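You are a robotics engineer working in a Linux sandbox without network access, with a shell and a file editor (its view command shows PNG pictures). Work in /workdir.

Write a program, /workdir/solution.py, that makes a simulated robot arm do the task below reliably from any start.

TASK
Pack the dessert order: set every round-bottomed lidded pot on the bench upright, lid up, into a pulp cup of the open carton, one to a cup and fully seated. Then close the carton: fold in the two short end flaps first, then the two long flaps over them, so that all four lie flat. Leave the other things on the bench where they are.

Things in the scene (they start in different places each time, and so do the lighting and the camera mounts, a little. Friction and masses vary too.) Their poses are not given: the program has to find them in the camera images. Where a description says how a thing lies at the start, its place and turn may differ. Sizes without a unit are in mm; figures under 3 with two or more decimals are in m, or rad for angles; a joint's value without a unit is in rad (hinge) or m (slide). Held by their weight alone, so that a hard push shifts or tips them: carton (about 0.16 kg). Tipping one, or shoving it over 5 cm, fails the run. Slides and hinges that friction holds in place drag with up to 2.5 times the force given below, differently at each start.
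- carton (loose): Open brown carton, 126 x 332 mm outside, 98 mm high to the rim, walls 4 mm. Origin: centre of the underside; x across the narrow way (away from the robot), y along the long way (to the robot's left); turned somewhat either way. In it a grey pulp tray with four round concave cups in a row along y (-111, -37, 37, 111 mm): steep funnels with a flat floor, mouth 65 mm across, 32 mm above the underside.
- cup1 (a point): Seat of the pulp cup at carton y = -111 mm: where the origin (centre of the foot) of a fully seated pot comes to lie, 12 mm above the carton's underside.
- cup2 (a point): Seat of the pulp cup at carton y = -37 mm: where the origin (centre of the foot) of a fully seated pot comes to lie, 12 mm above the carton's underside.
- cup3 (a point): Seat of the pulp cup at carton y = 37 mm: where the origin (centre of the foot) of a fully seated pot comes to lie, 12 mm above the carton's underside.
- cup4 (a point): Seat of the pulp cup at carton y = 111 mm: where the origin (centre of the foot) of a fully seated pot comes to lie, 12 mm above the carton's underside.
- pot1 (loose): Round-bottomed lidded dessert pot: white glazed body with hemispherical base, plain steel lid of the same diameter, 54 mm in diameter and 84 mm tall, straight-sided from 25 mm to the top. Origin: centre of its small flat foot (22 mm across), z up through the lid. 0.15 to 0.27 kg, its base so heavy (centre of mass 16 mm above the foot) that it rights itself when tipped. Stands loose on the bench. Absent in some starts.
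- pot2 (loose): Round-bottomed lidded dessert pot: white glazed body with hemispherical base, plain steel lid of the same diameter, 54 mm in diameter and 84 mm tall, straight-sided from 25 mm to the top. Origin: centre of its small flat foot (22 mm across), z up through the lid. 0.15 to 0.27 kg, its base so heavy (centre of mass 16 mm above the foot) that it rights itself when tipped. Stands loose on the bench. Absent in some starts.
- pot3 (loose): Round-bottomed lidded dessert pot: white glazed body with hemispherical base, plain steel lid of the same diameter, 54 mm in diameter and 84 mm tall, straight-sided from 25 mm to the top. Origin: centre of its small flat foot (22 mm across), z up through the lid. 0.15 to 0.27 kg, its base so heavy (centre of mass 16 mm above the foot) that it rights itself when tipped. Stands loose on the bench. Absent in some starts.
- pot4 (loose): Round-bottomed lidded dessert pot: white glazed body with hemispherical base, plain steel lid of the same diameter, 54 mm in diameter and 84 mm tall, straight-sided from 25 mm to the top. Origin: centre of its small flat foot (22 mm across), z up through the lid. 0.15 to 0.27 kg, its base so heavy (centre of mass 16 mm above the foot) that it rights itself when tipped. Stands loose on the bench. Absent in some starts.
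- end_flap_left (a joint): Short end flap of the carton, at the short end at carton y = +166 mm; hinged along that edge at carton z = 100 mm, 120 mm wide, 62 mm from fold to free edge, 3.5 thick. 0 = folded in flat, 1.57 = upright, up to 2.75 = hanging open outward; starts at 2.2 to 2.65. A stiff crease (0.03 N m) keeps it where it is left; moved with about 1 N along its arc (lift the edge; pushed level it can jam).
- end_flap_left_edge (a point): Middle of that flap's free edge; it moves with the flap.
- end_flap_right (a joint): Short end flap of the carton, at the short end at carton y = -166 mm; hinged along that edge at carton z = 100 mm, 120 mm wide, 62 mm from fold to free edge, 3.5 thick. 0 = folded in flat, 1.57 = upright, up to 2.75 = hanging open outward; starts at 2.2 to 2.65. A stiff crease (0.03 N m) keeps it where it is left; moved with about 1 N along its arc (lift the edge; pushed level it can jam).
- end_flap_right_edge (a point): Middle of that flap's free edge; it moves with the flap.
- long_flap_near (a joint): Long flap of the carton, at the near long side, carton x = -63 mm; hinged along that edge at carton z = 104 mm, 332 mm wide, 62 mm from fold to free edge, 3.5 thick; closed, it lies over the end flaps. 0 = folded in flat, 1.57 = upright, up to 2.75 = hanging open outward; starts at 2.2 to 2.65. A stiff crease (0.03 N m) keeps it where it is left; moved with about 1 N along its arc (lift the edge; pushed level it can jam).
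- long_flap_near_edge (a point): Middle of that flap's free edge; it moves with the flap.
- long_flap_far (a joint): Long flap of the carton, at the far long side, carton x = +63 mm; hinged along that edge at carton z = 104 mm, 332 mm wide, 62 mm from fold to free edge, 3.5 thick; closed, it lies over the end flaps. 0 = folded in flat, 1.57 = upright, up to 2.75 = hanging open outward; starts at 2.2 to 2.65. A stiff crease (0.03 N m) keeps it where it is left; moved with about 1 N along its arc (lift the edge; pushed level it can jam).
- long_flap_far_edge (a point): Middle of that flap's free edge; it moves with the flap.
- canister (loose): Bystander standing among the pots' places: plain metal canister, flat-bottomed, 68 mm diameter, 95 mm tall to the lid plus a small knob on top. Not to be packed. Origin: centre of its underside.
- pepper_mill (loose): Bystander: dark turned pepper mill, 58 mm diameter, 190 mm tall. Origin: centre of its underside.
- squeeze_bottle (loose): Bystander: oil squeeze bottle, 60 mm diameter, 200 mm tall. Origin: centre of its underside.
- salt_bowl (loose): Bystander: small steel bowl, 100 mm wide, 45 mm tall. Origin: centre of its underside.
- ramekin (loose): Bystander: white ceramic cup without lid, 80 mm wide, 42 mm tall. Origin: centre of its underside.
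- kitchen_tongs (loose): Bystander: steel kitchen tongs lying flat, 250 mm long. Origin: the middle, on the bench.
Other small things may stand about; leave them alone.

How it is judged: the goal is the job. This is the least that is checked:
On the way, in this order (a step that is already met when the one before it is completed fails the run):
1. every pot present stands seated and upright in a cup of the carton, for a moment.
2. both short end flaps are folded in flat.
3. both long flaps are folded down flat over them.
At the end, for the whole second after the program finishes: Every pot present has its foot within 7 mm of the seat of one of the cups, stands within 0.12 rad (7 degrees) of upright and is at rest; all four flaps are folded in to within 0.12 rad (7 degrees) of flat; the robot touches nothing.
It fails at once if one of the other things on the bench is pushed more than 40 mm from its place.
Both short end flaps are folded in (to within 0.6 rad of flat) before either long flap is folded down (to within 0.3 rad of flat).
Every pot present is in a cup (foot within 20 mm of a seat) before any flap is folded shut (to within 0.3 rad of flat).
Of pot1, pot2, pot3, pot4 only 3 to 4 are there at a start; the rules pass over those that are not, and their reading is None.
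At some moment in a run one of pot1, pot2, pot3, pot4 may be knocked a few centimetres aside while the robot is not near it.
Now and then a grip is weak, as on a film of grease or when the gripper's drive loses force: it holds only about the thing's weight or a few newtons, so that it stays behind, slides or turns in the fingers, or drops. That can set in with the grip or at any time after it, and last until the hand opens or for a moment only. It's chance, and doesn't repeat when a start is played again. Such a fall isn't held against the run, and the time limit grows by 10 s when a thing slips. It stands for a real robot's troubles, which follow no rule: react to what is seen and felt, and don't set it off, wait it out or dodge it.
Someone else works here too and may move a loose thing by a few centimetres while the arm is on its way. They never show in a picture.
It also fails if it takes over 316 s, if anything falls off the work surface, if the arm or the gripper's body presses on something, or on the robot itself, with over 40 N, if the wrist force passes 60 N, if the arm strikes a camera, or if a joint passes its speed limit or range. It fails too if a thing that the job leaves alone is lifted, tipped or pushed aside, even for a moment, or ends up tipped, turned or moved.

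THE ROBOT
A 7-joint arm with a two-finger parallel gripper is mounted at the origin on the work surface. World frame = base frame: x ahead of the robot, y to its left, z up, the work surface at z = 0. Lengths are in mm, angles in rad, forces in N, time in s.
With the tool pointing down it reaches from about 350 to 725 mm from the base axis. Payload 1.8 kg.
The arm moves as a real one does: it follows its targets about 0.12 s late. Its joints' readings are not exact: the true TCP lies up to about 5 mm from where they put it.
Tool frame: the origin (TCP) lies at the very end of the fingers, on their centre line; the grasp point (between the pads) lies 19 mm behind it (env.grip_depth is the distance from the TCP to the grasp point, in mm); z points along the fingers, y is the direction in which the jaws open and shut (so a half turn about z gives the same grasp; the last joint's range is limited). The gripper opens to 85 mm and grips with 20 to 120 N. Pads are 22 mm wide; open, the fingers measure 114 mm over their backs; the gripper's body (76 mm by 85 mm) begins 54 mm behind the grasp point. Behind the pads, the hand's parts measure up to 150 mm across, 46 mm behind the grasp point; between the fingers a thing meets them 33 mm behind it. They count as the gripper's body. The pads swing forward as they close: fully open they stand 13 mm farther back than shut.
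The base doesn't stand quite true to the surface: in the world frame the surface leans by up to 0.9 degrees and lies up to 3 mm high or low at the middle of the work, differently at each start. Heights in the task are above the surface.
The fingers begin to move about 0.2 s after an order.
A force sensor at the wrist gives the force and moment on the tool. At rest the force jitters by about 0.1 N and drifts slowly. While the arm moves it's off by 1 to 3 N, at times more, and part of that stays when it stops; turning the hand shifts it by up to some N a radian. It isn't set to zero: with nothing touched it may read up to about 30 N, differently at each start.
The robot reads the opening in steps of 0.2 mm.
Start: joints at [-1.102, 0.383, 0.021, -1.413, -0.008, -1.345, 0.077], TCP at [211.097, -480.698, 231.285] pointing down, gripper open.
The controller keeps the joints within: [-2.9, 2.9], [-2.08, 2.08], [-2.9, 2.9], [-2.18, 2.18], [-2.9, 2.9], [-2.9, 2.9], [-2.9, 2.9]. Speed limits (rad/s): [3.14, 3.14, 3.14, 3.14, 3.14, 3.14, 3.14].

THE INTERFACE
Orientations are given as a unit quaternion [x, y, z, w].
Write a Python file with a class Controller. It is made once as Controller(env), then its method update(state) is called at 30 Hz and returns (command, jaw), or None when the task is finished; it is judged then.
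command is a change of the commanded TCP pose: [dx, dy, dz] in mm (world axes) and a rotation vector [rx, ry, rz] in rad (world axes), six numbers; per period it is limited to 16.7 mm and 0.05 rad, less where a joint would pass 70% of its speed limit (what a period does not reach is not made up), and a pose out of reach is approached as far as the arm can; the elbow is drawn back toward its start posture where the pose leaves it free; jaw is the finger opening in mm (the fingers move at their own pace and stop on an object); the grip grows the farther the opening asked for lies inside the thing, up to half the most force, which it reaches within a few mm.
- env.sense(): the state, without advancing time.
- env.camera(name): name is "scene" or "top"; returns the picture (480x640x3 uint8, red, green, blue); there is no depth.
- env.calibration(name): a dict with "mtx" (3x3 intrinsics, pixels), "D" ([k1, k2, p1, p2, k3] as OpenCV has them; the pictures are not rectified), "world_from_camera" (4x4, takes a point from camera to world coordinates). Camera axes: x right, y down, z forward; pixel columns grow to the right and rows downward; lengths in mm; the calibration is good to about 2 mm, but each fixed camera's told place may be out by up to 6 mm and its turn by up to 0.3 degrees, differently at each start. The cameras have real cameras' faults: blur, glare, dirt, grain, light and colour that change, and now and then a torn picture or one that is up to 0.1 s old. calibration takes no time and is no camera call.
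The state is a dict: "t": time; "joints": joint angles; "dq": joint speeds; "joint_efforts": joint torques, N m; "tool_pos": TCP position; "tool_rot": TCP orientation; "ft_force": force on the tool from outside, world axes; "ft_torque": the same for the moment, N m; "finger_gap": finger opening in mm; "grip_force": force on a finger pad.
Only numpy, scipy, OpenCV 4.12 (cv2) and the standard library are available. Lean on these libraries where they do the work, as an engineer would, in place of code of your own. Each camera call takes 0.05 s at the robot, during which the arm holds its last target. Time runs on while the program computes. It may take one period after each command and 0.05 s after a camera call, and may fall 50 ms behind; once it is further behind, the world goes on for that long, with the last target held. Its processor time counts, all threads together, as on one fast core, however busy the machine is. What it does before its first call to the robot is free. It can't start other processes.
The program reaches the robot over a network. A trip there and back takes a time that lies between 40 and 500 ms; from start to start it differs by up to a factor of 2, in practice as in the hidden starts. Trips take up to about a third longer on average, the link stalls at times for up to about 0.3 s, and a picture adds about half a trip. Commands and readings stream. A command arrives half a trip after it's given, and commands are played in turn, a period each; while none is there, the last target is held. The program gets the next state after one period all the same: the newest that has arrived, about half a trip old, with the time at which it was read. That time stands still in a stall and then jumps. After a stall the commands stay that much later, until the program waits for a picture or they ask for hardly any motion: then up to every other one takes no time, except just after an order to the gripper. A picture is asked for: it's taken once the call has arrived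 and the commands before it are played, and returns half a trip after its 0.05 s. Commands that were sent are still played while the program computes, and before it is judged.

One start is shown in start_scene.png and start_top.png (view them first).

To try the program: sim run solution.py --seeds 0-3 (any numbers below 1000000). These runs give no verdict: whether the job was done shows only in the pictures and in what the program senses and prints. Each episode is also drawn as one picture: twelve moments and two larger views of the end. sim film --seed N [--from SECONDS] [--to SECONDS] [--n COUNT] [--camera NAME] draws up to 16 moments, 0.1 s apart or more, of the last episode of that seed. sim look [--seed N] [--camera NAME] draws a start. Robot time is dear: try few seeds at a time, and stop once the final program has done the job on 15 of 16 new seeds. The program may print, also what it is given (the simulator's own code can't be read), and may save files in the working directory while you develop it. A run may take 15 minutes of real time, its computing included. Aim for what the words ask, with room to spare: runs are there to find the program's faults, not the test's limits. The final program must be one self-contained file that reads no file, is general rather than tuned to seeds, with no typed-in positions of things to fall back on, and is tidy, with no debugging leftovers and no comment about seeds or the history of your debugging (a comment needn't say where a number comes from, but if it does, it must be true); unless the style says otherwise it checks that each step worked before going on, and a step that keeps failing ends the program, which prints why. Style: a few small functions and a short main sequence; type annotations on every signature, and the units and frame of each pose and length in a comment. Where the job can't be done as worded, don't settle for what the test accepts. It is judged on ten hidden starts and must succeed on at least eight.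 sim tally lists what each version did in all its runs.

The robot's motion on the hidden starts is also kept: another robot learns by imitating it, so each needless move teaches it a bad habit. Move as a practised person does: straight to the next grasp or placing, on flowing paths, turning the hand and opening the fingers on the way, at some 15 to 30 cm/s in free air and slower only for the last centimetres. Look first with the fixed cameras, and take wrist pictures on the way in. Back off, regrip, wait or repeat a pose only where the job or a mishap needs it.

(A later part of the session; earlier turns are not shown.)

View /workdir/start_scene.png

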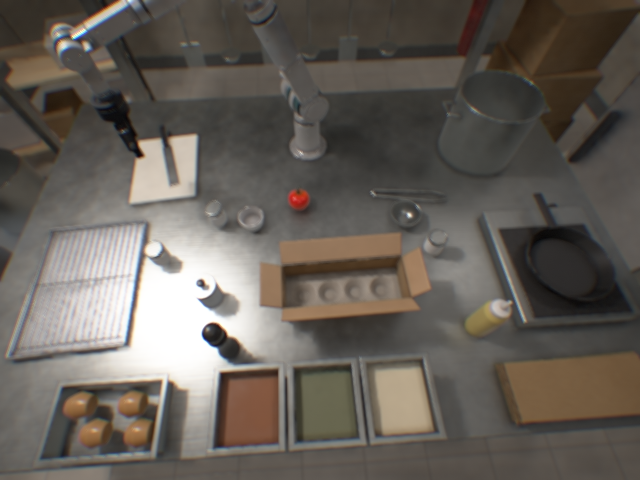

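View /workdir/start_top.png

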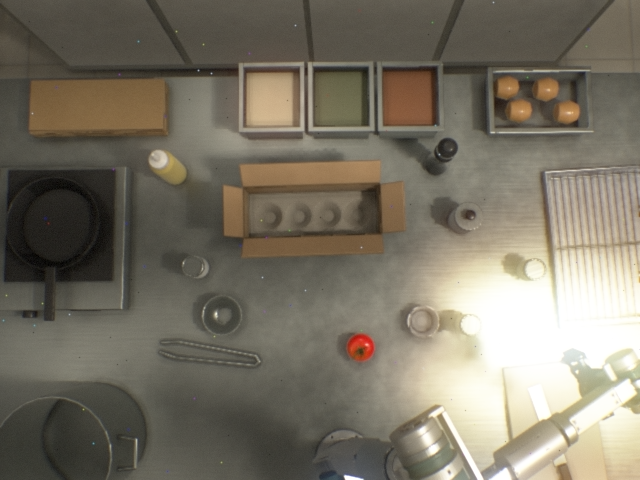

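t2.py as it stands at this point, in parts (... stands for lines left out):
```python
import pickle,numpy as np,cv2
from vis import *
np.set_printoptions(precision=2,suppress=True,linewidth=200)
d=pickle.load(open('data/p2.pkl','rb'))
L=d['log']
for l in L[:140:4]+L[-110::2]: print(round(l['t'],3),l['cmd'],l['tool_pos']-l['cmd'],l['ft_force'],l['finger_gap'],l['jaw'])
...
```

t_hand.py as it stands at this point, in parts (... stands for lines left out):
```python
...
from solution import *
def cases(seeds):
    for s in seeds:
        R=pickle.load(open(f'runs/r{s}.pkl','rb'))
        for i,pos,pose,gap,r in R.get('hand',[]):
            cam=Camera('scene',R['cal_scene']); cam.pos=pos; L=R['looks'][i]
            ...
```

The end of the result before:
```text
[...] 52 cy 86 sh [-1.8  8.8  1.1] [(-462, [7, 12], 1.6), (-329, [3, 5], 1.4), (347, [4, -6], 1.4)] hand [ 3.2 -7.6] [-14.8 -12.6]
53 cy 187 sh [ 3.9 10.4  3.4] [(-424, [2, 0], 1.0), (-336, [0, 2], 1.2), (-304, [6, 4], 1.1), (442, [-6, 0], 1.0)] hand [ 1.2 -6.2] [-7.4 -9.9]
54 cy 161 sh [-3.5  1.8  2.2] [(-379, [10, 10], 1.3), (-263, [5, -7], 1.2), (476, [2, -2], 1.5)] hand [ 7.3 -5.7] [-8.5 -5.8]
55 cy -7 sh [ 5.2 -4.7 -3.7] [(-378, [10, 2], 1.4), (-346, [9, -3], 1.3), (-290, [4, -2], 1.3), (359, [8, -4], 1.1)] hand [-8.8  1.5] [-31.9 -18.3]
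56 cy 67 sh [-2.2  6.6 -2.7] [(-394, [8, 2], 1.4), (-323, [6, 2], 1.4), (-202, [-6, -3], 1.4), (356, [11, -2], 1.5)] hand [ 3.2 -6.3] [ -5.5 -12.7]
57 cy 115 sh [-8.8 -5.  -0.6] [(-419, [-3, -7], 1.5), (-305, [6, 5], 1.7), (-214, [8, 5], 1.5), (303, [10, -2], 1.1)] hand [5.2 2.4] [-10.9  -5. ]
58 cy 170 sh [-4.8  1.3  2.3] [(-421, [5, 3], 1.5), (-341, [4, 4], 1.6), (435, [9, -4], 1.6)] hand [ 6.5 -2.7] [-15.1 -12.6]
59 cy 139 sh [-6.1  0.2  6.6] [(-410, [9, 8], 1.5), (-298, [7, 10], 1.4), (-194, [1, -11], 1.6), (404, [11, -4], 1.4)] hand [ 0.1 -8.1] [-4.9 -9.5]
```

```bash
cd /workdir; python3 - <<'E'
s=open('solution.py').read()
a=s.index('    links = [(pose'); b=s.index('@dataclass(frozen=True)\nclass Carton')
s=s[:a]+'''    links = [(pose[:3] - turn.apply(196 * UP), 24, wrist, 24), (wrist + 8 * left, 29, wrist + 56 * left, 29),
             (wrist + 40 * left, 18, elbow + 30 * left, 42), (elbow + 30 * left, 65, elbow + 90 * left, 65),
             (elbow + 60 * left, 55, SHOULDER + 40 * left, 55)]  # both ends, each with its radius
    return [turn.apply(part) + pose[:3] for part in hand_solids(gap)] + [
        np.r_[cylinder(a - ra * UP, ra, 2 * ra), cylinder(b - rb * UP, rb, 2 * rb)] for a, ra, b, rb in links]


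'''+s[b:]
a=s.index('    zoom, half, reach, turn'); b=s.index('    pixels = corner + grid')
s=s[:a]+'''    zoom, half, reach = 3, 52, 7
    middle, solids = pose[:3] - attitude(pose).apply(80 * UP), arm_solids(pose, gap)
    corner = view.camera.project(middle) - half
    hand, arm = (fill([(view.camera.project(part) - corner) * zoom for part in parts], (2 * half * zoom,) * 2)
                 for parts in (solids[:-5], solids[-5:]))
    model = np.dstack(np.gradient(blur(hand.astype(np.float32), 2))) * (1 - arm[..., None])
'''+s[b:]
s=s.replace("np.dstack(np.gradient(model)), cv2","model, cv2")
open('solution.py','w').write(s)
E
cat > t_hand2.py <<'E'
import pickle,sys
from solution import *
def cases(seeds):
    for s in seeds:
        if s=='p':
            d=pickle.load(open('data/p2.pkl','rb')); L=d['pics']; cal=d['cal_top']
        else:
            R=pickle.load(open(f'runs/r{s}.pkl','rb')); L=[l for l in R['looks'] if 'top' in l]; cal=R['cal_top']
        for l in L:
            st=l['st']; e=Rotation.from_quat(st['tool_rot']).as_euler('xyz')
            yield s,View(Camera('top',cal),l['top'],[]),np.r_[st['tool_pos'],e[2],e[1]],st['finger_gap']
if __name__=='__main__':
  T=[]
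  for s,v,pose,gap in cases(sys.argv[1:]):
    r=hand_offset(v,pose,gap); print(s,pose.round(1),r.round(1))
    o=v.camera.project(pose[:3]+100*UP)-60
    im=sample(v.rgb,o+grid((0,0),(120,120),1/3)[...,1::-1]); im=(255*(im/255)**.7).astype(np.uint8)
    S=arm_solids(pose+np.r_[r,0,0],gap)
    for P,c in((S[:-5],(0,255,0)),(S[-5:],(255,0,0))):
      m=fill([(v.camera.project(p)-o)*3 for p in P],(360,360))
      cv2.drawContours(im,cv2.findContours(m,cv2.RETR_LIST,cv2.CHAIN_APPROX_NONE)[0],-1,c)
    T.append(im)
  while len(T)%5: T.append(T[0]*0)
  cv2.imwrite('pics/t.png',np.vstack([np.hstack(T[i:i+5]) for i in range(0,min(len(T),25),5)])[...,::-1])
E
python3 t_hand2.py p 0
```

View /workdir/pics/t.png

```text
p [ 213.  -478.   229.6   -1.2    0. ] [-2.6 -7.4  0. ]
p [ 427.  -303.9  251.7   -1.2   -0. ] [-0.6 -2.7  0. ]
p [ 476.5 -252.9  200.8   -0.    -0. ] [ 0.  -3.5  0. ]
p [517.8  -2.9 251.6  -1.6  -0. ] [ 0.1 -4.   0. ]
p [517.3  -2.8 251.8  -0.   -0. ] [-0.7 -1.4  0. ]
p [497.8 197.4 251.7  -1.6  -0. ] [-0.7 -1.4  0. ]
p [396.8 246.5 231.9  -0.   -0. ] [-2.  -0.7  0. ]
p [717.    0.  201.7   0.   -0. ] [-0.7 -3.5  0. ]
p [347.9 -83.  151.8  -0.   -0. ] [-2.1 -3.6  0. ]
0 [ 217.5 -476.8  230.6   -1.1    0. ] [ 0.6 -2.7  0. ]
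0 [418.9 450.7 201.1  -1.2  -0. ] [9.  5.1 0. ]
0 [419.1 450.4 201.   -1.2  -0. ] [9.  4.4 0. ]
0 [582.4 372.9 175.3  -1.7  -0. ] [10.1  2.3  0. ]
0 [ 4.303e+02  1.686e+02  1.588e+02 -1.000e-01 -0.000e+00] [6.4 4.3 0. ]
0 [ 5.916e+02  1.493e+02  1.958e+02 -1.000e-01 -0.000e+00] [6.4 3.5 0. ]
```

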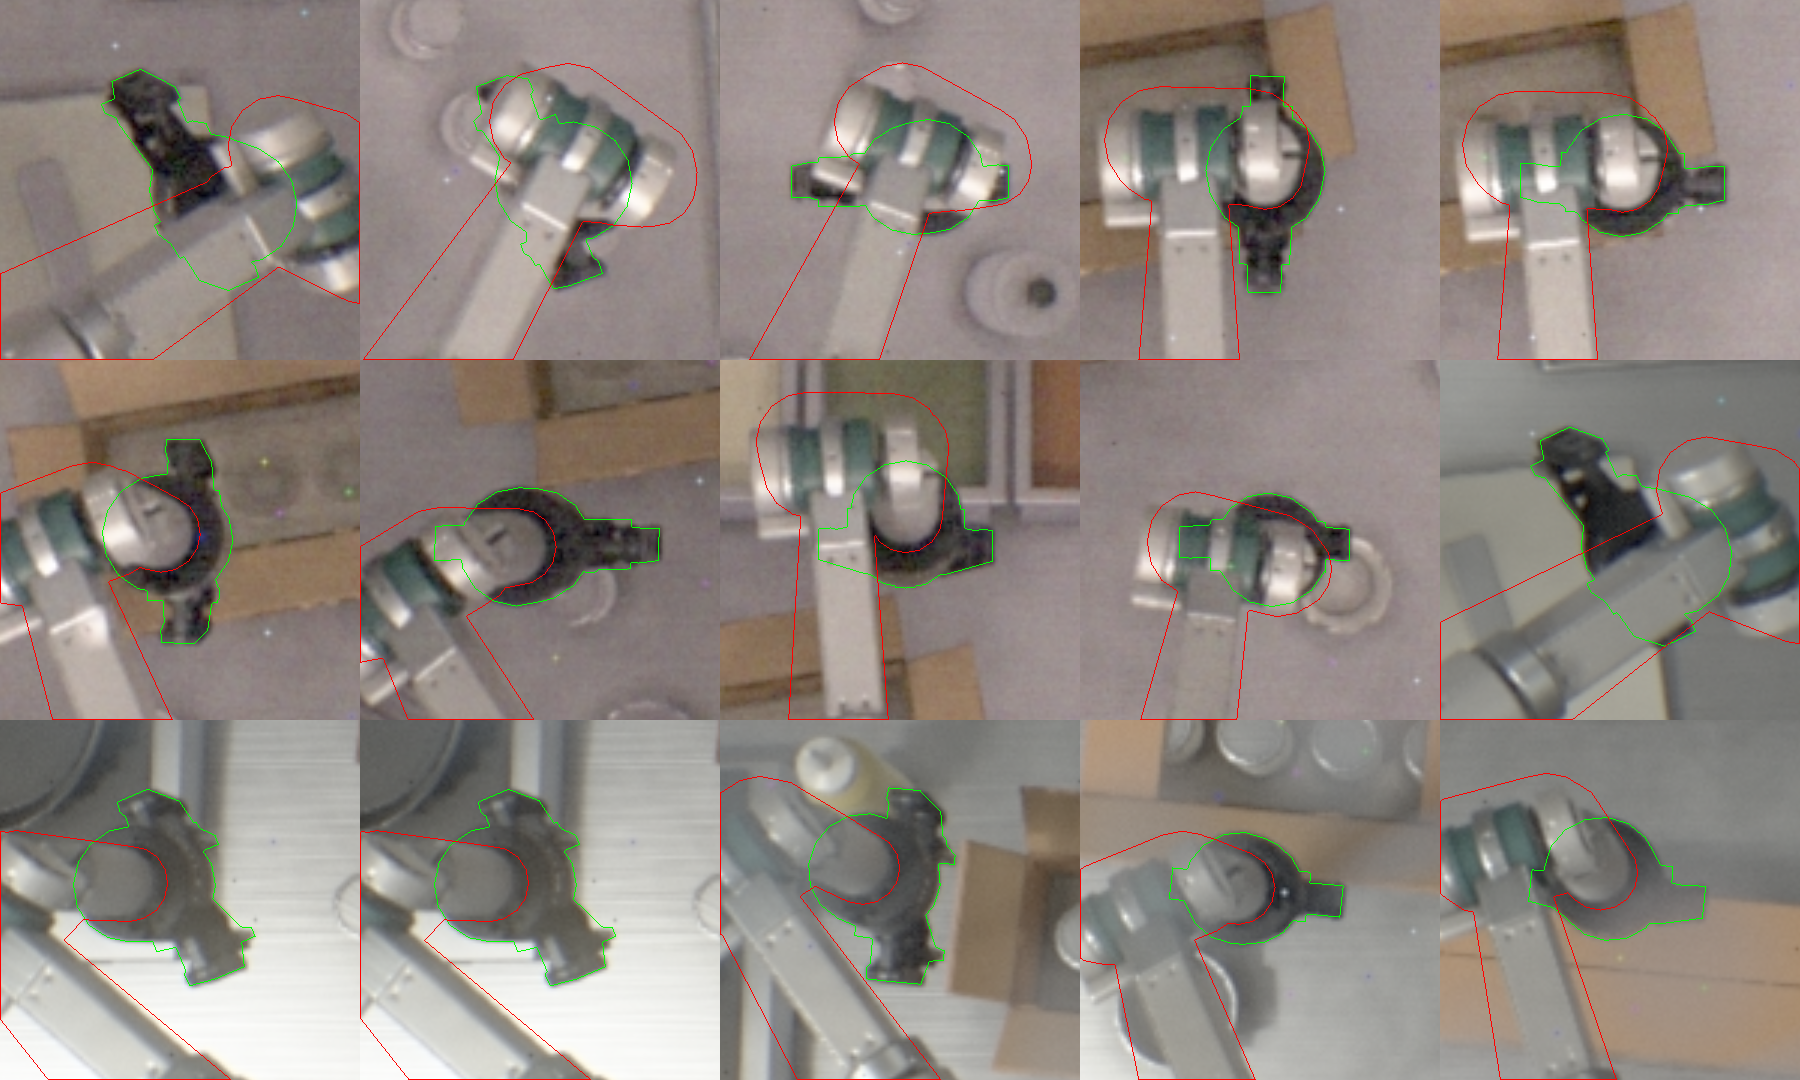

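```bash
cd /workdir; sim film --seed 0 --from 49.3 --to 50.8 --n 8 --camera top
```

```text
picture: /workdir/pics/part_0_0.png
```

View /workdir/pics/part_0_0.png

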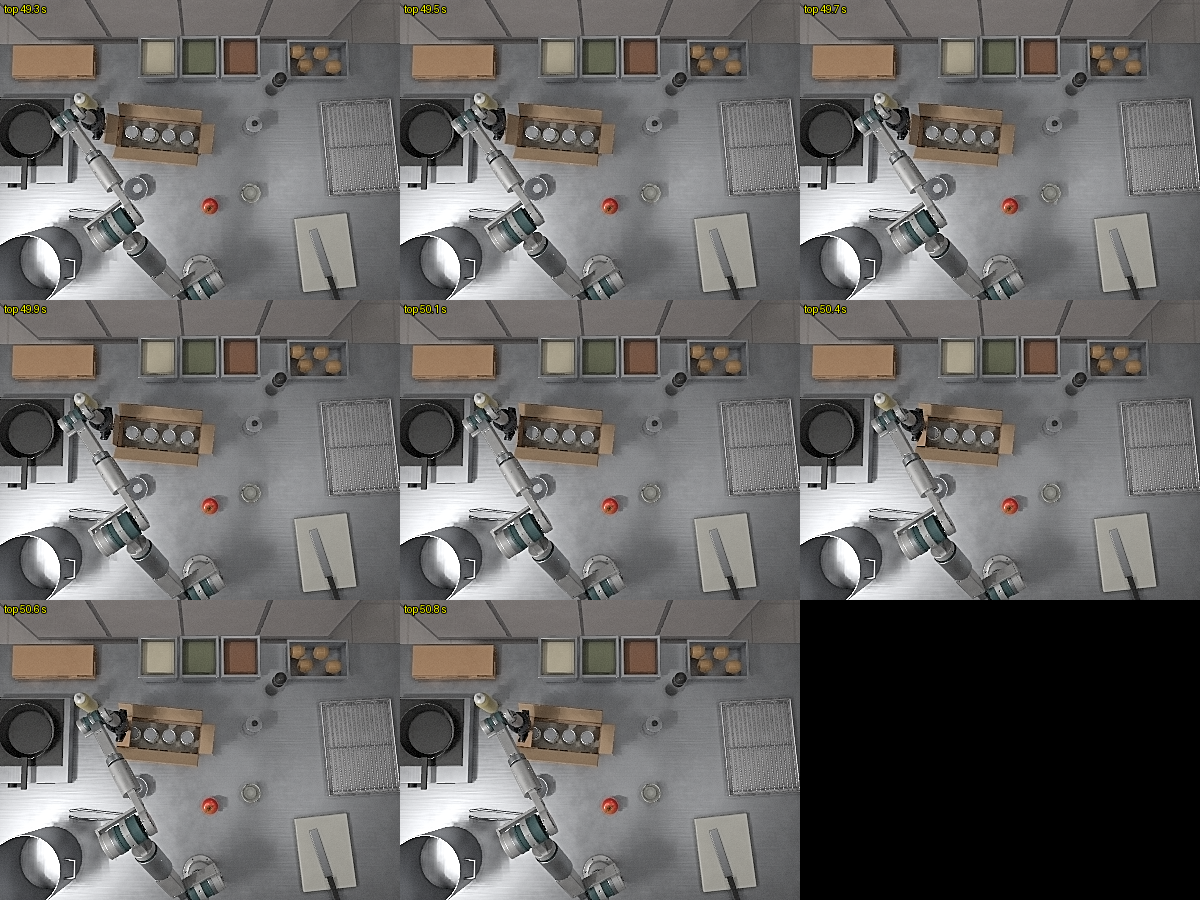

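```bash
cd /workdir; python3 - <<'E'
s=open('solution.py').read()
def rep(a,b,n=1):
    global s
    assert s.count(a)>=1,a
    s=s.replace(a,b)
def between(a,b,new):
    global s
    i=s.index(a); j=s.index(b,i); s=s[:i]+new+s[j:]
rep("Iterable, Sequence","Iterable, NamedTuple, Sequence")
rep("82.0, 52.0, 66.0","82.0, 52.9, 66.0")
rep("(wrist + 8 * left, 29, wrist + 56 * left, 29)","(housing + 8 * left, 31, housing + 54 * left, 31)")
rep("    links = [(pose","    housing = wrist - 8 * np.cross(left, UP)\n    links = [(pose")
rep("guess.angles > 0, 0.12","guess.angles > 0.3, 0.12")
between("        true_lids = top.camera","    pots: list[Thing] = []","""        true_lids = top.camera.slide(lids, POT_HEIGHT + base)
        match = [1, 0.3] @ top.pot_match(lids)
        support = scene.pot_match(scene.camera.slide(true_lids[::3], POT_HEIGHT)).sum(0).max()
        best = match.argmax()
        found.append((match[best] + 0.15 * support - top.oddness(lids[best]), true_lids[best] - POT_HEIGHT * UP))
""")
rep("""# ---------------------------------------------------------------- the arm
""",'''def smooth_offset(sightings: Array, place: Array) -> Array:
    """The hand's offset (mm) at a place, from sightings [x, y, offset x, offset y] (mm, base frame).

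    A robust fit of a shift plus a slight turn and stretch, so that one bad sighting does no harm.
    """
    away = sightings[:, :2] - place[:2]

    def residuals(x: Array) -> Array:
        miss = (x[:2] + away @ [[x[2], x[3]], [-x[3], x[2]]] - sightings[:, 2:]).ravel() / 1.5
        return np.r_[miss / (1 + miss ** 2) ** 0.3, x / [10, 10, 0.006, 0.006]]

    return np.r_[optimize.least_squares(residuals, np.zeros(4), x_scale=[1, 1, 1e-3, 1e-3]).x[:2], 0]


# ---------------------------------------------------------------- the arm

class Leg(NamedTuple):
    pose: Array  # where the leg ends
    speed: float  # mm/s
    jaw: float | None = None  # mm, an opening to order as the leg begins

''')
rep('''self.state["grip_force"] > 0.5 and self.state["finger_gap"] > JAW_GRIP + 0.4''','''self.state["grip_force"] > 0.5 and self.state["finger_gap"] < 2 * POT_RADIUS + 2''')
between("    def move(self","    def pressed",'''    def move(self, legs: list[Leg], abort: Callable[[], bool] = lambda: False) -> Steps:
        """Flow through the legs with rounded corners; returns False if aborted."""
        poses = np.array([self.pose] + [leg.pose for leg in legs])
        change = np.diff(poses, axis=0)
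        spans = np.maximum(np.linalg.norm(change[:, :3], axis=1) / [leg.speed for leg in legs],
                           np.linalg.norm(change[:, 3:], axis=1) / TURN_RATE)
        times, window = np.r_[0, np.cumsum(spans)], np.hanning(15)[1:-1]
        ticks = np.arange(-4, times[-1] / PERIOD + 6) * PERIOD
        path = np.column_stack([np.interp(ticks, times, axis) for axis in poses.T])
        path = ndimage.convolve1d(path, window / window.sum(), axis=0, mode="nearest")
        for tick, pose in zip(ticks, path):
            if abort():
                return False
            orders = [leg.jaw for leg, start in zip(legs, times) if leg.jaw is not None and tick >= start]
            self.jaw = orders[-1] if orders else self.jaw
            yield self.step(pose)
        return True

''')
between("def route(","# ---------------------------------------------------------------- the job",'''def route(start: Array, goal: Array, discs: Array, headroom: float = 28, jaw: float | None = None) -> list[Leg]:
    """The lowest arch from start to goal, or as near above it, that keeps the TCP headroom mm over all discs.

    The jaw order (mm) is given once the hand has risen clear.
    """
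    share = np.linspace(0, 1, 30)
    line = start + np.outer(share, goal - start)
    near = apart(line[:, None], discs) < discs[:, 3] + 65
    line[:, 2] = np.maximum(line[:, 2], np.where(near, discs[:, 2], 50).max(1) + headroom)
    hull = spatial.ConvexHull(np.r_[np.column_stack([share, line[:, 2]]), [[0, 0], [1, 0]]]).vertices
    return [Leg(line[i], FAST, jaw if i else None) for i in sorted(hull) if i < len(line)]


''')
rep("self.offsets: list[Array] = []  # mm, each sighting of the hand's shift from base to bench frame","self.sightings: list[Array] = []  # mm, base frame: where the hand was, and how far off it was seen")
between("        yield from self.arm.wait(0.1)","    def first_look",'''        arm = self.arm
        yield from arm.wait(0.6, arm.is_still)
        pictures = [np.median([self.env.camera(c.name) for _ in range(frames)], axis=0) for c in cameras]
        arm.resume_from(self.env.sense())
        solids = arm_solids(arm.pose, arm.state["finger_gap"])
        return [View(camera, rgb, solids) for camera, rgb in zip(cameras, pictures)]

''')
rep("""    def step(self, pose""",'''    def resume_from(self, state: dict[str, Any]) -> None:
        """Take a reading at rest as the target, so that motion the controller dropped is made up."""
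        self.state, self.turn = state, Rotation.from_quat(state["tool_rot"])
        self.pose = np.r_[self.position(), self.pose[3:]]

    def step(self, pose''')
rep("""        return abs(self.state["dq"]).max() < 0.04""","""        return abs(self.state["dq"]).max() < 0.15""")
rep("""                self.bystanders = find""","""                self.track_hand(views[0])
                self.bystanders = find""")
between("        self.offsets.append","    def track_carton",'''        seen = arm.bias + hand_offset(view, arm.pose, arm.state["finger_gap"])
        self.sightings.append(np.r_[arm.state["tool_pos"][:2], seen[:2]])
        arm.bias = smooth_offset(np.array(self.sightings), arm.state["tool_pos"])
        arm.resume_from(arm.state)

''')
between("    def travel(","    # ---- packing",'''    def travel(self, goal: Array, jaw: float | None = None) -> Steps:
        """Arch over everything to the pose goal with an empty hand, setting the jaws (mm) on the way."""
        yield from self.arm.move(route(self.arm.pose, goal, self.obstacles(), jaw=jaw))

''')
rep("yield from self.travel(self.flap_start(LEFT))","yield from self.travel(self.flap_start(LEFT), jaw=0)")
rep("yield from self.travel(self.flap_start(flap))","yield from self.travel(self.flap_start(flap), jaw=0)")
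between("        hover, camera = grasp","    def seat_pose",'''        hover = grasp + 125 * RISE
        if self.in_sight(self.scene, pot.foot, self.scene.clear_of(self.carton.faces())) < 0.6 and pot.foot[2] == 0:
            hover = self.viewpoint(hover, self.top, pot.foot, 12)
        yield from self.travel(hover, jaw=pot.opening())
        scene, top = yield from self.look(self.scene, self.top)
        self.track_hand(top)
        if any(has_moved(p, [top, scene], self.carton) for p in self.loose if apart(p.foot, pot.foot) < 130):
            print("A pot has moved; looking again.")
            return False
        legs = [Leg(grasp + 85 * RISE, MEDIUM), Leg(grasp + 40 * RISE, MEDIUM), Leg(grasp + 4 * RISE, SLOW),
                Leg(grasp, SLOW, JAW_GRIP)]
        if (yield from arm.move(legs, arm.pressed(9))) and (yield from arm.wait(1.5, arm.is_holding)):
            self.loose = [other for other in self.loose if other is not pot]
            return True
        print("The grasp failed; looking again.")
        arm.jaw = pot.opening()
        return False

''')
rep("""                gap = JAW_OPEN if pot.foot[2] == 0 else JAW_RELEASE + 8
                room = clearance(pose, gap, discs)""","""                room = clearance(pose, pot.opening(), discs)""")
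rep("""        return cylinder(self.foot, self.radius, self.height)
""",'''        return cylinder(self.foot, self.radius, self.height)

    def opening(self) -> float:
        """How wide (mm) to open the jaws for it: less between the carton's walls."""
        return JAW_OPEN if self.foot[2] == 0 else JAW_RELEASE + 8
''')
between("def has_moved","def hand_offset",'''def has_moved(pot: Thing, views: list[View], carton: Carton) -> bool:
    """Whether a pot no longer matches the picture it was found in, judged in the view that shows most of it."""
    options = []
    for view in views:
        before = next(v for v in pot.views if v.camera is view.camera)
        outline = 1 - view.camera.clear_of([pot.solid()])
        mask = outline * before.clear * view.clear * view.camera.clear_of(carton.faces())
        options.append((mask.sum() / outline.sum(), mask, before, view))
    share, mask, before, view = max(options, key=lambda option: option[0])
    if share < 0.3:
        return False
    pixels = view.camera.project(pot.foot + 45 * UP) + grid((-45, -45), (46, 46), 1)[..., :2]
    old, new = (blur(p, 1) - blur(p, 3.5) for p in (sample(v.gray, pixels) for v in (before, view)))
    match = cv2.matchTemplate(new, old[20:-20, 20:-20], cv2.TM_CCORR_NORMED, mask=sample(mask, pixels)[20:-20, 20:-20])
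    return match[19:22, 19:22].max() < max(0.4, np.nanmax(match) - 0.03)


''')
rep("""            if not (yield from self.travel(self.seat_pose(cup) + 150 * RISE, GRIP_HEIGHT + 32, lost)):
                return False
            views = yield from self.look(self.scene)""","""            legs = route(arm.pose, self.seat_pose(cup) + 150 * RISE, self.obstacles(), GRIP_HEIGHT + 35)
            if not (yield from arm.move(legs, lost)):
                return False
            views = yield from self.look(self.top)""")
rep("legs = [(seat + 115 * RISE, MEDIUM), (seat + 40 * RISE, MEDIUM), (seat + 7 * RISE, SLOW)]","legs = [Leg(seat + 115 * RISE, MEDIUM), Leg(seat + 40 * RISE, MEDIUM), Leg(seat + 7 * RISE, SLOW)]")
rep("has_moved(pot, views[0], self.carton)","has_moved(pot, views, self.carton)")
between("        legs = route(arm.pose, sweep[0]","    def raise_flap",'''        legs = route(arm.pose, sweep[0] + 55 * RISE, self.obstacles()) if apart(arm.pose, sweep[0]) > 30 else []
        if (yield from arm.move(legs + [Leg(sweep[0] + 45 * RISE, MEDIUM), Leg(sweep[0], MEDIUM)], arm.pressed(20))):
            return sweep[1:]
        yield from arm.move([Leg(arm.pose + 60 * RISE, MEDIUM)])
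        return []

''')
rep("[(pose, SLOW) for","[Leg(pose, SLOW) for"); rep("[(away, MEDIUM)]","[Leg(away, MEDIUM)]")
open('solution.py','w').write(s)
h=open('hooks.py').read()
h=h.replace("self.offsets[-1][:2]","self.sightings[-1]")
h+='''
_mt = cv2.matchTemplate
_hm = has_moved
def has_moved(pot, views, carton):
    got = []
    def spy(*a, **k): got.append(_mt(*a, **k)); return got[-1]
    cv2.matchTemplate = spy
    r = _hm(pot, views, carton); cv2.matchTemplate = _mt
    if got:
        m = got[0].copy(); a = m[19:22, 19:22].max(); m[17:24, 17:24] = 0
        REC.setdefault('ncc', []).append((NOW[0], len(views), a, np.nanmax(m), r))
        if r or a < .7: print('  moved?', pot.foot, r, '%.2f %.2f' % (a, np.nanmax(m)))
    elif len(views) > 1: print('  unseen', pot.foot)
    return r
'''
open('hooks.py','w').write(h)
f=open('t_feat.py').read()
f=f.replace("match = np.r_[top.pot_match(lids), scene.pot_match(scene.camera.slide(true_lids, POT_HEIGHT))]","m2=scene.pot_match(scene.camera.slide(true_lids[::3], POT_HEIGHT)); m2=m2[:,[m2.sum(0).argmax()]*len(lids)]; match = np.r_[top.pot_match(lids),m2]")
open('t_feat.py','w').write(f)
E
OMP_NUM_THREADS=1 python3 t_feat.py; python3 t_show2.py; bash go.sh 1-4; cat last.log
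```

View /workdir/pics/t.png

```text
seed 1: ran (100.94 s, 4.22 s of it while the program computed)
  peaks (forces smoothed over 0.04 s; joint_speed as a share of its limit): {'wrist_N': 26.04, 'joint_speed': 0.52}; upsets: ['pot2 knocked at 41.4 s']
  printed:
    0.0 hand [ 215.2 -478.8   -5.9    6.4] bias [-5.7  6.3]
    0.0 pots [[547.0, -286.0, 0.0], [368.0, 321.0, 0.0], [608.0, -231.0, 0.0]] set() off []
    3.0 hand [ 549.  -291.1   -7.2    6.3] bias [-6.7  6.2]
    7.2 hand [ 615.1 -113.2   -3.    15.2] bias [-4.1  6.9]
    7.2 carton True [-0.2  0.5] dyaw -0.001 [2.29, 2.59, 2.55, 2.56]
    9.9 placed True z 66.7 tilt 0.0
    9.9 Raising the right end flap to get at a pot.
    14.2 carton True [ 0.5 -0.1] dyaw 0.004 [2.28, 1.51, 2.56, 2.6]
    14.2 pots [[611.0, -229.0, 0.0], [368.0, 321.0, 0.0], [602.0, -85.0, 12.0]] set() off [15.5]
    14.2 carton True [ 0.1 -0. ] dyaw -0.000 [2.28, 1.48, 2.56, 2.6]
    14.2 pots [[368.0, 321.0, 0.0], [611.0, -229.0, 0.0], [602.0, -85.0, 12.0]] set() off []
    16.2 hand [606.6 -92.5  -2.6   6.8] bias [-3.3  6.9]
    19.5 The grasp failed; looking again.
    20.9 carton True [-0.4  0.1] dyaw -0.001 [2.28, 1.46, 2.56, 2.6]
    20.9 pots [[607.0, -226.0, 0.0], [368.0, 321.0, 0.0], [604.0, -89.0, 12.0]] set() off [11.3]
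    20.9 carton True [-0.1  0. ] dyaw -0.000 [2.27, 1.45, 2.55, 2.61]
    20.9 pots [[608.0, -227.0, 0.0], [368.0, 321.0, 0.0], [604.0, -89.0, 12.0]] set() off [11.2]
    23.3 hand [607.7 -95.4  -0.4   6.8] bias [-2.9  6.9]
    24.9 The grasp failed; looking again.
    26.3 carton True [ 0.1 -0.4] dyaw -0.001 [2.28, 1.45, 2.55, 2.62]
    26.3 pots [[368.0, 321.0, 0.0], [608.0, -227.0, 0.0]] {0} off [4.7]
    26.3 carton True [0.1 0. ] dyaw -0.000 [2.28, 1.45, 2.55, 2.62]
    26.3 pots [[368.0, 321.0, 0.0], [608.0, -227.0, 0.0]] {0} off [4.7]
    28.3 hand [ 612.1 -231.5   -4.4    8.4] bias [-3.6  6.6]
    32.1 hand [599.9 -32.6  -2.8   9.4] bias [-3.   7.6]
    32.1 carton True [0.1 0.1] dyaw 0.001 [2.3, 1.44, 2.56, 2.58]
    34.8 placed True z 64.3 tilt 0.0
    37.0 hand [371.6 314.1  -3.7  10.5] bias [-3.5 10.1]
    41.0 hand [567.6 116.6  -0.7   5.8] bias [-2.7  8.5]
    41.0 carton True [ 0.4 -0.2] dyaw -0.004 [2.3, 1.43, 2.56, 2.56]
    43.8 placed True z 69.4 tilt 0.0
    45.0 carton True [-3.9  4.9] dyaw -0.011 [2.24, 1.44, 2.55, 2.62]
    45.0 pots [[598.0, -87.0, 12.0], [557.0, 133.0, 12.0]] set() off [11.0, 10.0]
    46.4 hand [559.7 127.3  -1.9  10.6] bias [-2.5  8.9]
    49.4 hand [566.6 113.1  -3.9  10.3] bias [-2.7  9.2]
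    49.4 carton True [ 0.5 -0.3] dyaw -0.003 [2.24, 1.45, 2.56, 2.57]
    52.1 placed True z 73.0 tilt 0.0
    53.6 hand [601.6 -91.3  -2.1   7. ] bias [-2.8  7.8]
    57.0 hand [ 608.9 -102.4   -4.2    7.1] bias [-3.   7.6]
    57.0 carton True [-7.1  3.9] dyaw -0.037 [2.28, 1.48, 2.56, 2.55]
    60.0 placed True z 68.8 tilt 0.0
    62.0 carton True [-0.1 -0.3] dyaw -0.001 [2.27, 1.46, 2.55, 2.62]
    62.0 pots [] {0, 1} off [1.4, 2.4]
    63.1 carton True [-0.1  0.1] dyaw -0.000 [2.27, 1.46, 2.55, 2.63]
    63.1 pots [[586.0, -89.0, 12.0]] {1} off [1.3, 10.2]
    63.1 carton True [-0.1 -0. ] dyaw 0.000 [2.27, 1.46, 2.55, 2.63]
    63.1 pots [[588.0, -82.0, 12.0]] {1} off [2.2, 11.5]
    63.1 carton True [ 0.1 -0. ] dyaw 0.000 [2.27, 1.46, 2.55, 2.63]
    63.1 pots [[588.0, -82.0, 12.0]] {1} off [1.4, 11.6]
    63.1 Raising the left end flap to get at a pot.
    68.4 carton True [-0.  -0.1] dyaw 0.001 [1.59, 1.46, 2.55, 2.62]
    68.4 pots [[588.0, -91.0, 12.0], [552.0, 140.0, 12.0]] {1} off [1.4, 9.2, 14.8]
    68.4 carton True [-0.1  0.1] dyaw 0.000 [1.58, 1.47, 2.55, 2.62]
    68.4 pots [[588.0, -91.0, 12.0], [552.0, 140.0, 12.0]] {1} off [0.8, 9.2, 14.7]
    71.3 hand [590.8 -98.6  -2.9   9.7] bias [-3.   7.8]
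    74.5 hand [598.4 -97.5  -4.4   7.9] bias [-3.1  7.8]
    74.5 carton True [-1.5  1.1] dyaw -0.014 [1.64, 1.46, 2.56, 2.57]
    77.1 placed True z 71.7 tilt 0.0
    78.8 hand [556.5 131.3  -3.1   9.9] bias [-2.9  9.3]
    82.0 hand [563.  122.4  -2.9   5.9] bias [-2.9  9. ]
    82.0 carton True [ 0.1 -0.6] dyaw -0.003 [1.64, 1.45, 2.57, 2.54]
    84.3 placed True z 80.7 tilt 0.0
    85.5 carton True [-0.7 -0.3] dyaw 0.004 [1.57, 1.47, 2.56, 2.6]
    85.5 pots [] {0, 1} off [1.5, 2.8]
    86.8 carton True [ 0.  -0.2] dyaw -0.001 [1.59, 1.46, 2.55, 2.62]
    86.8 pots [[587.0, -94.0, 12.0]] {1} off [1.4, 7.3]
    86.8 carton True [-0.1 -0. ] dyaw 0.001 [1.59, 1.46, 2.55, 2.63]
    86.8 pots [] {0, 1} off [1.6, 2.8]
    86.8 Raising the near long flap to get at a pot.
    92.9 carton True [-1.4 -0.4] dyaw 0.002 [1.57, 1.46, 1.57, 2.65]
    92.9 pots [] {1} off [1.3]
    92.9 carton True [-0.1  0. ] dyaw -0.000 [1.57, 1.47, 1.57, 2.65]
    92.9 pots [] {0, 1} off [2.2, 1.3]
    92.9 Raising the far long flap to get at a pot.
    98.2 carton True [-1.2  0.1] dyaw 0.004 [1.62, 1.48, 1.55, 1.57]
    98.2 pots [] {0, 1} off [1.8, 2.5]
    98.2 carton True [ 0.  -0.1] dyaw -0.000 [1.63, 1.48, 1.55, 1.57]
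    98.2 pots [] {1} off [1.9]
    98.2 Stopped: a pot cannot be found
    x384086
seed 2: ran (65.16 s, 1.03 s of it while the program computed)
  peaks (forces smoothed over 0.04 s; joint_speed as a share of its limit): {'wrist_N': 16.66, 'joint_speed': 0.58}; upsets: ['pot1 was moved 19 mm at 9.9 s', 'pot4 knocked at 55.0 s']
  printed:
    0.0 hand [ 216.2 -477.7    4.7   -4.2] bias [ 4.6 -4.1]
    0.0 pots [[527.0, -335.0, -0.0], [400.0, -224.0, -0.0], [567.0, -240.0, -0.0], [323.0, -299.0, -0.0]] set() off []
    2.3 hand [ 314.5 -297.3    5.3   -2.7] bias [ 5.  -3.2]
    6.1 hand [464.7 -25.3   6.4  -1.1] bias [ 6.  -1.6]
    6.1 carton True [0.2 0.4] dyaw -0.003 [2.23, 2.29, 2.57, 2.43]
    8.4 placed True z 69.1 tilt 0.0
    10.4 hand [ 523.9 -331.5    7.4   -2.3] bias [ 6.6 -2.7]
    10.4   moved? [ 567.3 -240.3   -0. ] True -0.06 0.92
    10.4 A pot has moved; looking again.
    11.5 carton True [-0.3 -0.7] dyaw 0.004 [2.24, 2.27, 2.57, 2.44]
    11.5 pots [[527.0, -335.0, -0.0], [398.0, -223.0, -0.0], [586.0, -247.0, -0.0]] {0} off [2.3]
    12.1 carton True [0.  0.1] dyaw -0.000 [2.24, 2.28, 2.56, 2.44]
    12.1 pots [[586.0, -247.0, -0.0], [527.0, -335.0, -0.0], [398.0, -223.0, -0.0]] {0} off [0.8]
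    13.2 hand [ 519.1 -334.8    7.3   -3.4] bias [ 6.8 -2.9]
    17.5 hand [509.2  35.6   7.5  -2.9] bias [ 6.9 -1.5]
    17.5 carton True [-0.3  0.1] dyaw -0.003 [2.25, 2.28, 2.56, 2.43]
    20.3 placed True z 70.2 tilt 0.0
    22.2 hand [ 579.5 -244.6    9.1   -3. ] bias [ 7.3 -2.8]
    26.3 hand [550.5  92.5   8.    2.1] bias [ 7.6 -0.5]
    26.3 carton True [-0.1  0.1] dyaw 0.002 [2.26, 2.28, 2.55, 2.43]
    28.6 placed True z 68.9 tilt 0.0
    30.6 hand [ 390.3 -220.7    6.9    0.2] bias [ 6.5 -2.2]
    35.2 hand [593.4 154.9   8.6  -0.1] bias [ 8.1 -0. ]
    35.2 carton True [ 1.1 -1.1] dyaw -0.007 [2.26, 2.28, 2.58, 2.39]
    37.8 placed True z 69.7 tilt 0.0
    41.1 carton True [-1.   0.7] dyaw 0.007 [2.23, 2.27, 2.57, 2.43]
    41.1 pots [] {0, 1, 2, 3} off [1.5, 0.9, 0.5, 1.1]
    45.7 fold 0 True z 99.9
    51.1 fold 1 True z 97.9
    53.1 carton True [ 0.3 -0.2] dyaw -0.001 [-0.0, -0.0, 2.57, 2.43]
    57.9 fold 2 True z 103.1
    62.4 fold 3 True z 102.7
    63.2 carton True [-2.   2.2] dyaw 0.009 [0.0, -0.0, -0.0, -0.0]
    63.2 Packed 4 pots and closed the carton.
    x372035
seed 3: ran (84.88 s, 4.08 s of it while the program computed)
  peaks (forces smoothed over 0.04 s; joint_speed as a share of its limit): {'wrist_N': 27.03, 'joint_speed': 0.49}; upsets: ['pot1 was moved 25 mm at 1.6 s', 'pot3 knocked at 34.5 s']
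  printed:
    0.0 hand [ 218.6 -477.6   -1.8   -9.4] bias [-1.7 -9.2]
    0.0 pots [[358.0, 387.0, -0.0], [509.0, -349.0, -0.0], [397.0, -482.0, -0.0]] set() off []
    1.9 hand [ 392.2 -476.1    1.7   -7.1] bias [-0.4 -7.7]
    6.4 hand [632.4 -17.9   1.7  -5.6] bias [ 1.5 -5.7]
    6.4 carton True [-0.3 -0.2] dyaw -0.001 [2.42, 2.28, 2.57, 2.33]
    8.6   moved? [ 509.1 -348.6   -0. ] True 0.18 0.84
    8.6 A pot has moved; looking again.
    9.6 carton True [ 3.2 -2.7] dyaw 0.010 [2.43, 2.29, 2.56, 2.36]
    9.6 pots [[358.0, 387.0, -0.0], [484.0, -322.0, -0.0]] {0} off []
    9.6 carton True [-0.1 -0. ] dyaw -0.000 [2.43, 2.29, 2.56, 2.36]
    9.6 pots [[358.0, 387.0, -0.0], [487.0, -323.0, -0.0]] {0} off []
    9.6 carton True [-0.  -0.1] dyaw -0.000 [2.43, 2.29, 2.55, 2.36]
    9.6 pots [[358.0, 387.0, -0.0], [487.0, -323.0, -0.0]] {0} off []
    9.6 placed True z 199.7 tilt 0.0
    12.8 hand [ 485.1 -317.9    2.2   -5.7] bias [ 1.6 -6.6]
    17.2 hand [602.2  43.7   2.3  -5.8] bias [ 1.9 -5.5]
    17.2 carton True [ 0.3 -0.6] dyaw 0.002 [2.45, 2.27, 2.56, 2.34]
    19.7 placed True z 68.5 tilt 0.0
    21.9 hand [357.1 393.6  -0.4  -0.6] bias [ 0.1 -3.1]
    25.5 hand [533.8 174.3   1.5  -3.8] bias [ 1.3 -3.9]
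    25.5 carton True [0.5 0.6] dyaw -0.002 [2.45, 2.27, 2.59, 2.31]
    27.9 placed True z 66.6 tilt 0.0
    29.1 carton True [-0.2 -0. ] dyaw 0.001 [2.43, 2.28, 2.58, 2.35]
    29.1 pots [[539.0, 163.0, 12.0]] {0, 1} off [6.9, 0.9, 0.5]
    30.9 hand [536.7 171.3   3.5  -4.5] bias [ 1.6 -4.1]
    32.3 The grasp failed; looking again.
    33.4 carton True [-0.8 -3.5] dyaw 0.013 [2.42, 2.29, 2.58, 2.35]
    33.4 pots [[536.0, 181.0, 12.0]] {0, 1} off [0.7, 1.3, 15.6]
    33.4 carton True [ 0.1 -0.1] dyaw -0.000 [2.4, 2.29, 2.58, 2.35]
    33.4 pots [[536.0, 181.0, 12.0]] {0, 1} off [0.4, 1.4, 15.6]
    35.9 hand [534.6 186.5   2.3  -2.7] bias [ 1.7 -3.7]
    38.8 hand [531.7 168.5   2.5  -5.1] bias [ 1.9 -4.1]
    38.8 carton True [-0.3  2.3] dyaw 0.001 [2.4, 2.27, 2.6, 2.32]
    41.2 placed True z 75.8 tilt 0.0
    42.3 carton True [-0.6 -0.2] dyaw 0.003 [2.42, 2.29, 2.58, 2.35]
    42.3 pots [[525.0, 191.0, 12.0]] {0, 1} off [2.2, 25.5, 1.5]
    43.6 hand [520.7 201.    1.9  -4.1] bias [ 1.9 -4. ]
    46.4 hand [531.  168.8   3.3  -6.7] bias [ 2.1 -4.3]
    46.4 carton True [0.1 0.6] dyaw -0.000 [2.42, 2.28, 2.6, 2.31]
    48.2 placed True z 82.5 tilt 0.0
    49.4 carton True [-0.7 -0.4] dyaw 0.004 [2.41, 2.29, 2.58, 2.35]
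    49.4 pots [[534.0, 151.0, 12.0]] {0, 1} off [1.2, 16.7, 2.7]
    51.3 hand [528.4 161.2   4.3  -6.4] bias [ 2.2 -4.5]
    52.7 The grasp failed; looking again.
    53.8 carton True [0.1 0.6] dyaw -0.002 [2.4, 2.3, 2.59, 2.35]
    53.8 pots [[534.0, 151.0, 12.0]] {0, 1} off [1.6, 2.3, 17.4]
    53.8 carton True [-0.1 -0. ] dyaw 0.000 [2.38, 2.3, 2.58, 2.35]
    53.8 pots [[535.0, 151.0, 12.0]] {0, 1} off [1.6, 2.3, 17.5]
    55.5 hand [533.3 158.7   4.4  -8. ] bias [ 2.4 -4.7]
    56.8 The grasp failed; looking again.
    57.9 carton True [-0.1  0. ] dyaw -0.000 [2.38, 2.3, 2.59, 2.35]
    57.9 pots [[535.0, 151.0, 12.0]] {0, 1} off [1.5, 2.1, 17.6]
    57.9 carton True [0.1 0. ] dyaw -0.000 [2.37, 2.3, 2.59, 2.35]
    57.9 pots [[534.0, 151.0, 12.0]] {0, 1} off [1.6, 2.2, 17.5]
    59.6 hand [531.8 157.2   3.8  -4.7] bias [ 2.5 -4.7]
    61.0 The grasp failed; looking again.
    62.1 carton True [-0.1  0. ] dyaw 0.000 [2.36, 2.3, 2.58, 2.35]
    62.1 pots [[531.0, 149.0, 12.0]] {0, 1} off [2.1, 1.6, 18.7]
    62.1 carton True [ 0.2 -0.1] dyaw -0.000 [2.36, 2.3, 2.59, 2.35]
    62.1 pots [[532.0, 148.0, 12.0]] {0, 1} off [1.6, 2.3, 19.7]
    63.8 hand [529.5 156.7   3.9  -1.8] bias [ 2.7 -4.6]
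    65.2 The grasp failed; looking again.
    66.3 carton True [0.1 0. ] dyaw -0.001 [2.35, 2.3, 2.59, 2.35]
    66.3 pots [[523.0, 191.0, 12.0]] {0, 1} off [1.6, 2.4, 25.4]
    66.3 carton True [-0.1  0. ] dyaw 0.001 [2.35, 2.3, 2.58, 2.36]
    66.3 pots [[522.0, 191.0, 12.0]] {0, 1} off [1.6, 25.9, 2.3]
    69.0 hand [519.7 195.1   1.9  -2.5] bias [ 2.5 -4.2]
    72.0 hand [528.5 175.9   0.4  -2.2] bias [ 2.4 -4.2]
    72.0 carton True [-2.5  0. ] dyaw 0.013 [2.36, 2.28, 2.6, 2.31]
    73.9 placed True z 85.9 tilt 0.0
    75.0 carton True [-0.4 -0.1] dyaw 0.003 [2.39, 2.29, 2.59, 2.35]
    75.0 pots [[584.0, 89.0, 12.0]] {0, 1} off [2.0, 23.7, 2.1]
    76.5 hand [579.9  94.6   3.2  -6.3] bias [ 2.7 -4.8]
    79.7 hand [562.6 107.8   2.   -3.4] bias [ 2.6 -4.5]
    79.7 carton True [-0.1 -0.8] dyaw 0.003 [2.44, 2.26, 2.58, 2.34]
    81.4 placed True z 82.8 tilt 0.0
    82.7 carton True [-2.4  0.1] dyaw 0.003 [2.43, 2.28, 2.58, 2.35]
    82.7 pots [[593.0, 100.0, 12.0], [548.0, 99.0, 12.0]] {0, 1} off [1.3, 3.0, 31.3, 14.3]
    82.7 Stopped: only 2 of 4 pots could be seated
    x365939
seed 4: ran (99.47 s, 1.56 s of it while the program computed)
  peaks (forces smoothed over 0.04 s; joint_speed as a share of its limit): {'wrist_N': 13.86, 'joint_speed': 0.36}
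  printed:
    0.0 hand [ 214.5 -477.6   -8.    -1.9] bias [-7.8 -1.8]
    0.0 pots [[655.0, -245.0, 0.0], [340.0, -287.0, 0.0], [482.0, -396.0, 0.0], [428.0, -477.0, 0.0]] set() off [273.1, 342.8, 396.5, 485.6]
    2.4 hand [ 433.  -478.2   -5.7   -3.3] bias [-6.3 -2.7]
    7.4 hand [535.8  -1.8  -2.8   0.8] bias [-3.4  0.2]
    7.4 carton True [-0.2 -0.4] dyaw -0.003 [2.37, 2.53, 2.23, 2.64]
    10.4 placed True z 63.5 tilt 0.0
    12.6 hand [ 485.7 -394.    -7.7   -2.6] bias [-5.4 -2.3]
    17.0 hand [544.3  72.1  -3.3  -0.2] bias [-3.3 -0. ]
    17.0 carton True [0.1 0.2] dyaw -0.000 [2.36, 2.54, 2.23, 2.63]
    19.7 placed True z 66.7 tilt 0.0
    21.7 hand [ 658.9 -244.5   -5.5   -1.5] bias [-4.3 -2.1]
    25.9 hand [553.8 145.8  -1.5   0.8] bias [-2.8  0.6]
    25.9 carton True [ 0.5 -8.6] dyaw 0.001 [2.36, 2.53, 2.24, 2.62]
    28.7 placed True z 65.1 tilt 0.0
    31.2 hand [ 342.3 -288.2   -3.5   -0.1] bias [-5.7 -0.9]
    36.1 hand [566.2 208.3  -1.4  -0.1] bias [-1.9  0.6]
    36.1 carton True [0.4 0.1] dyaw -0.002 [2.36, 2.53, 2.25, 2.6]
    40.0 placed True z 61.0 tilt 0.0
    41.5 carton True [-0.7  0.1] dyaw 0.005 [2.35, 2.53, 2.24, 2.66]
    41.5 pots [[546.0, 126.0, 12.0]] {0, 1, 3} off [4.1, 10.1, 1.8, 3.0]
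    43.4 hand [549.1 126.9  -2.    2.7] bias [-2.3  0.5]
    46.4 hand [551.2 133.4  -3.   -2.3] bias [-2.4  0.3]
    46.4 carton True [-0.  -0.3] dyaw -0.002 [2.36, 2.53, 2.24, 2.64]
    49.0 placed True z 73.8 tilt 0.0
    50.4 carton True [-0.1  0.4] dyaw 0.002 [2.35, 2.53, 2.24, 2.67]
    50.4 pots [[543.0, 129.0, 12.0]] {0, 1, 3} off [9.6, 4.0, 0.9, 1.5]
    52.1 hand [546.4 131.1  -2.4   3.1] bias [-2.4  0.6]
    55.0 hand [551.1 134.7  -2.4  -0.8] bias [-2.4  0.3]
    55.0 carton True [ 0.1 -0.3] dyaw -0.002 [2.36, 2.52, 2.24, 2.64]
    57.5 placed True z 74.7 tilt 0.0
    58.9 carton True [-0.1  0.3] dyaw 0.003 [2.35, 2.54, 2.25, 2.67]
    58.9 pots [[542.0, 129.0, 12.0]] {0, 1, 3} off [10.4, 2.9, 5.6, 3.2]
    60.8 hand [545.9 128.5  -2.4   2.4] bias [-2.5  0.5]
    63.9 hand [550.5 136.6   1.8   0.6] bias [-2.3  0.6]
    63.9 carton True [ 0.1 -0.3] dyaw -0.003 [2.35, 2.52, 2.23, 2.64]
    66.0 placed True z 75.2 tilt 0.0
    67.5 carton True [-0.1  0.2] dyaw 0.003 [2.34, 2.53, 2.25, 2.67]
    67.5 pots [[544.0, 128.0, 12.0]] {0, 1, 3} off [0.9, 4.0, 10.1, 1.8]
    69.2 hand [546.1 131.8  -2.3   2.7] bias [-2.4  0.8]
    72.5 hand [551.  133.2  -3.8  -1.3] bias [-2.4  0.5]
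    72.5 carton True [ 0.1 -0.3] dyaw -0.003 [2.36, 2.52, 2.23, 2.64]
    75.9 placed True z 67.0 tilt 0.0
    77.4 carton True [-0.   0.2] dyaw 0.003 [2.35, 2.53, 2.24, 2.67]
    77.4 pots [] {0, 1, 2, 3} off [0.9, 5.0, 3.3, 5.9]
    81.3 fold 0 True z 100.3
    86.1 fold 1 True z 101.6
    87.9 carton True [ 0.1 -0.2] dyaw -0.002 [0.0, 0.0, 2.26, 2.67]
    92.0 fold 2 True z 105.5
    96.6 fold 3 True z 104.8
    97.4 carton True [-0.8  0.2] dyaw 0.006 [0.0, 0.0, -0.0, -0.0]
    97.4 Packed 4 pots and closed the carton.
    x379559
seed 1 drawn, picture: /workdir/pics/film_67_1.png
seed 2 drawn, picture: /workdir/pics/film_67_2.png
seed 3 drawn, picture: /workdir/pics/film_67_3.png
seed 4 drawn, picture: /workdir/pics/film_67_4.png
4 run
```

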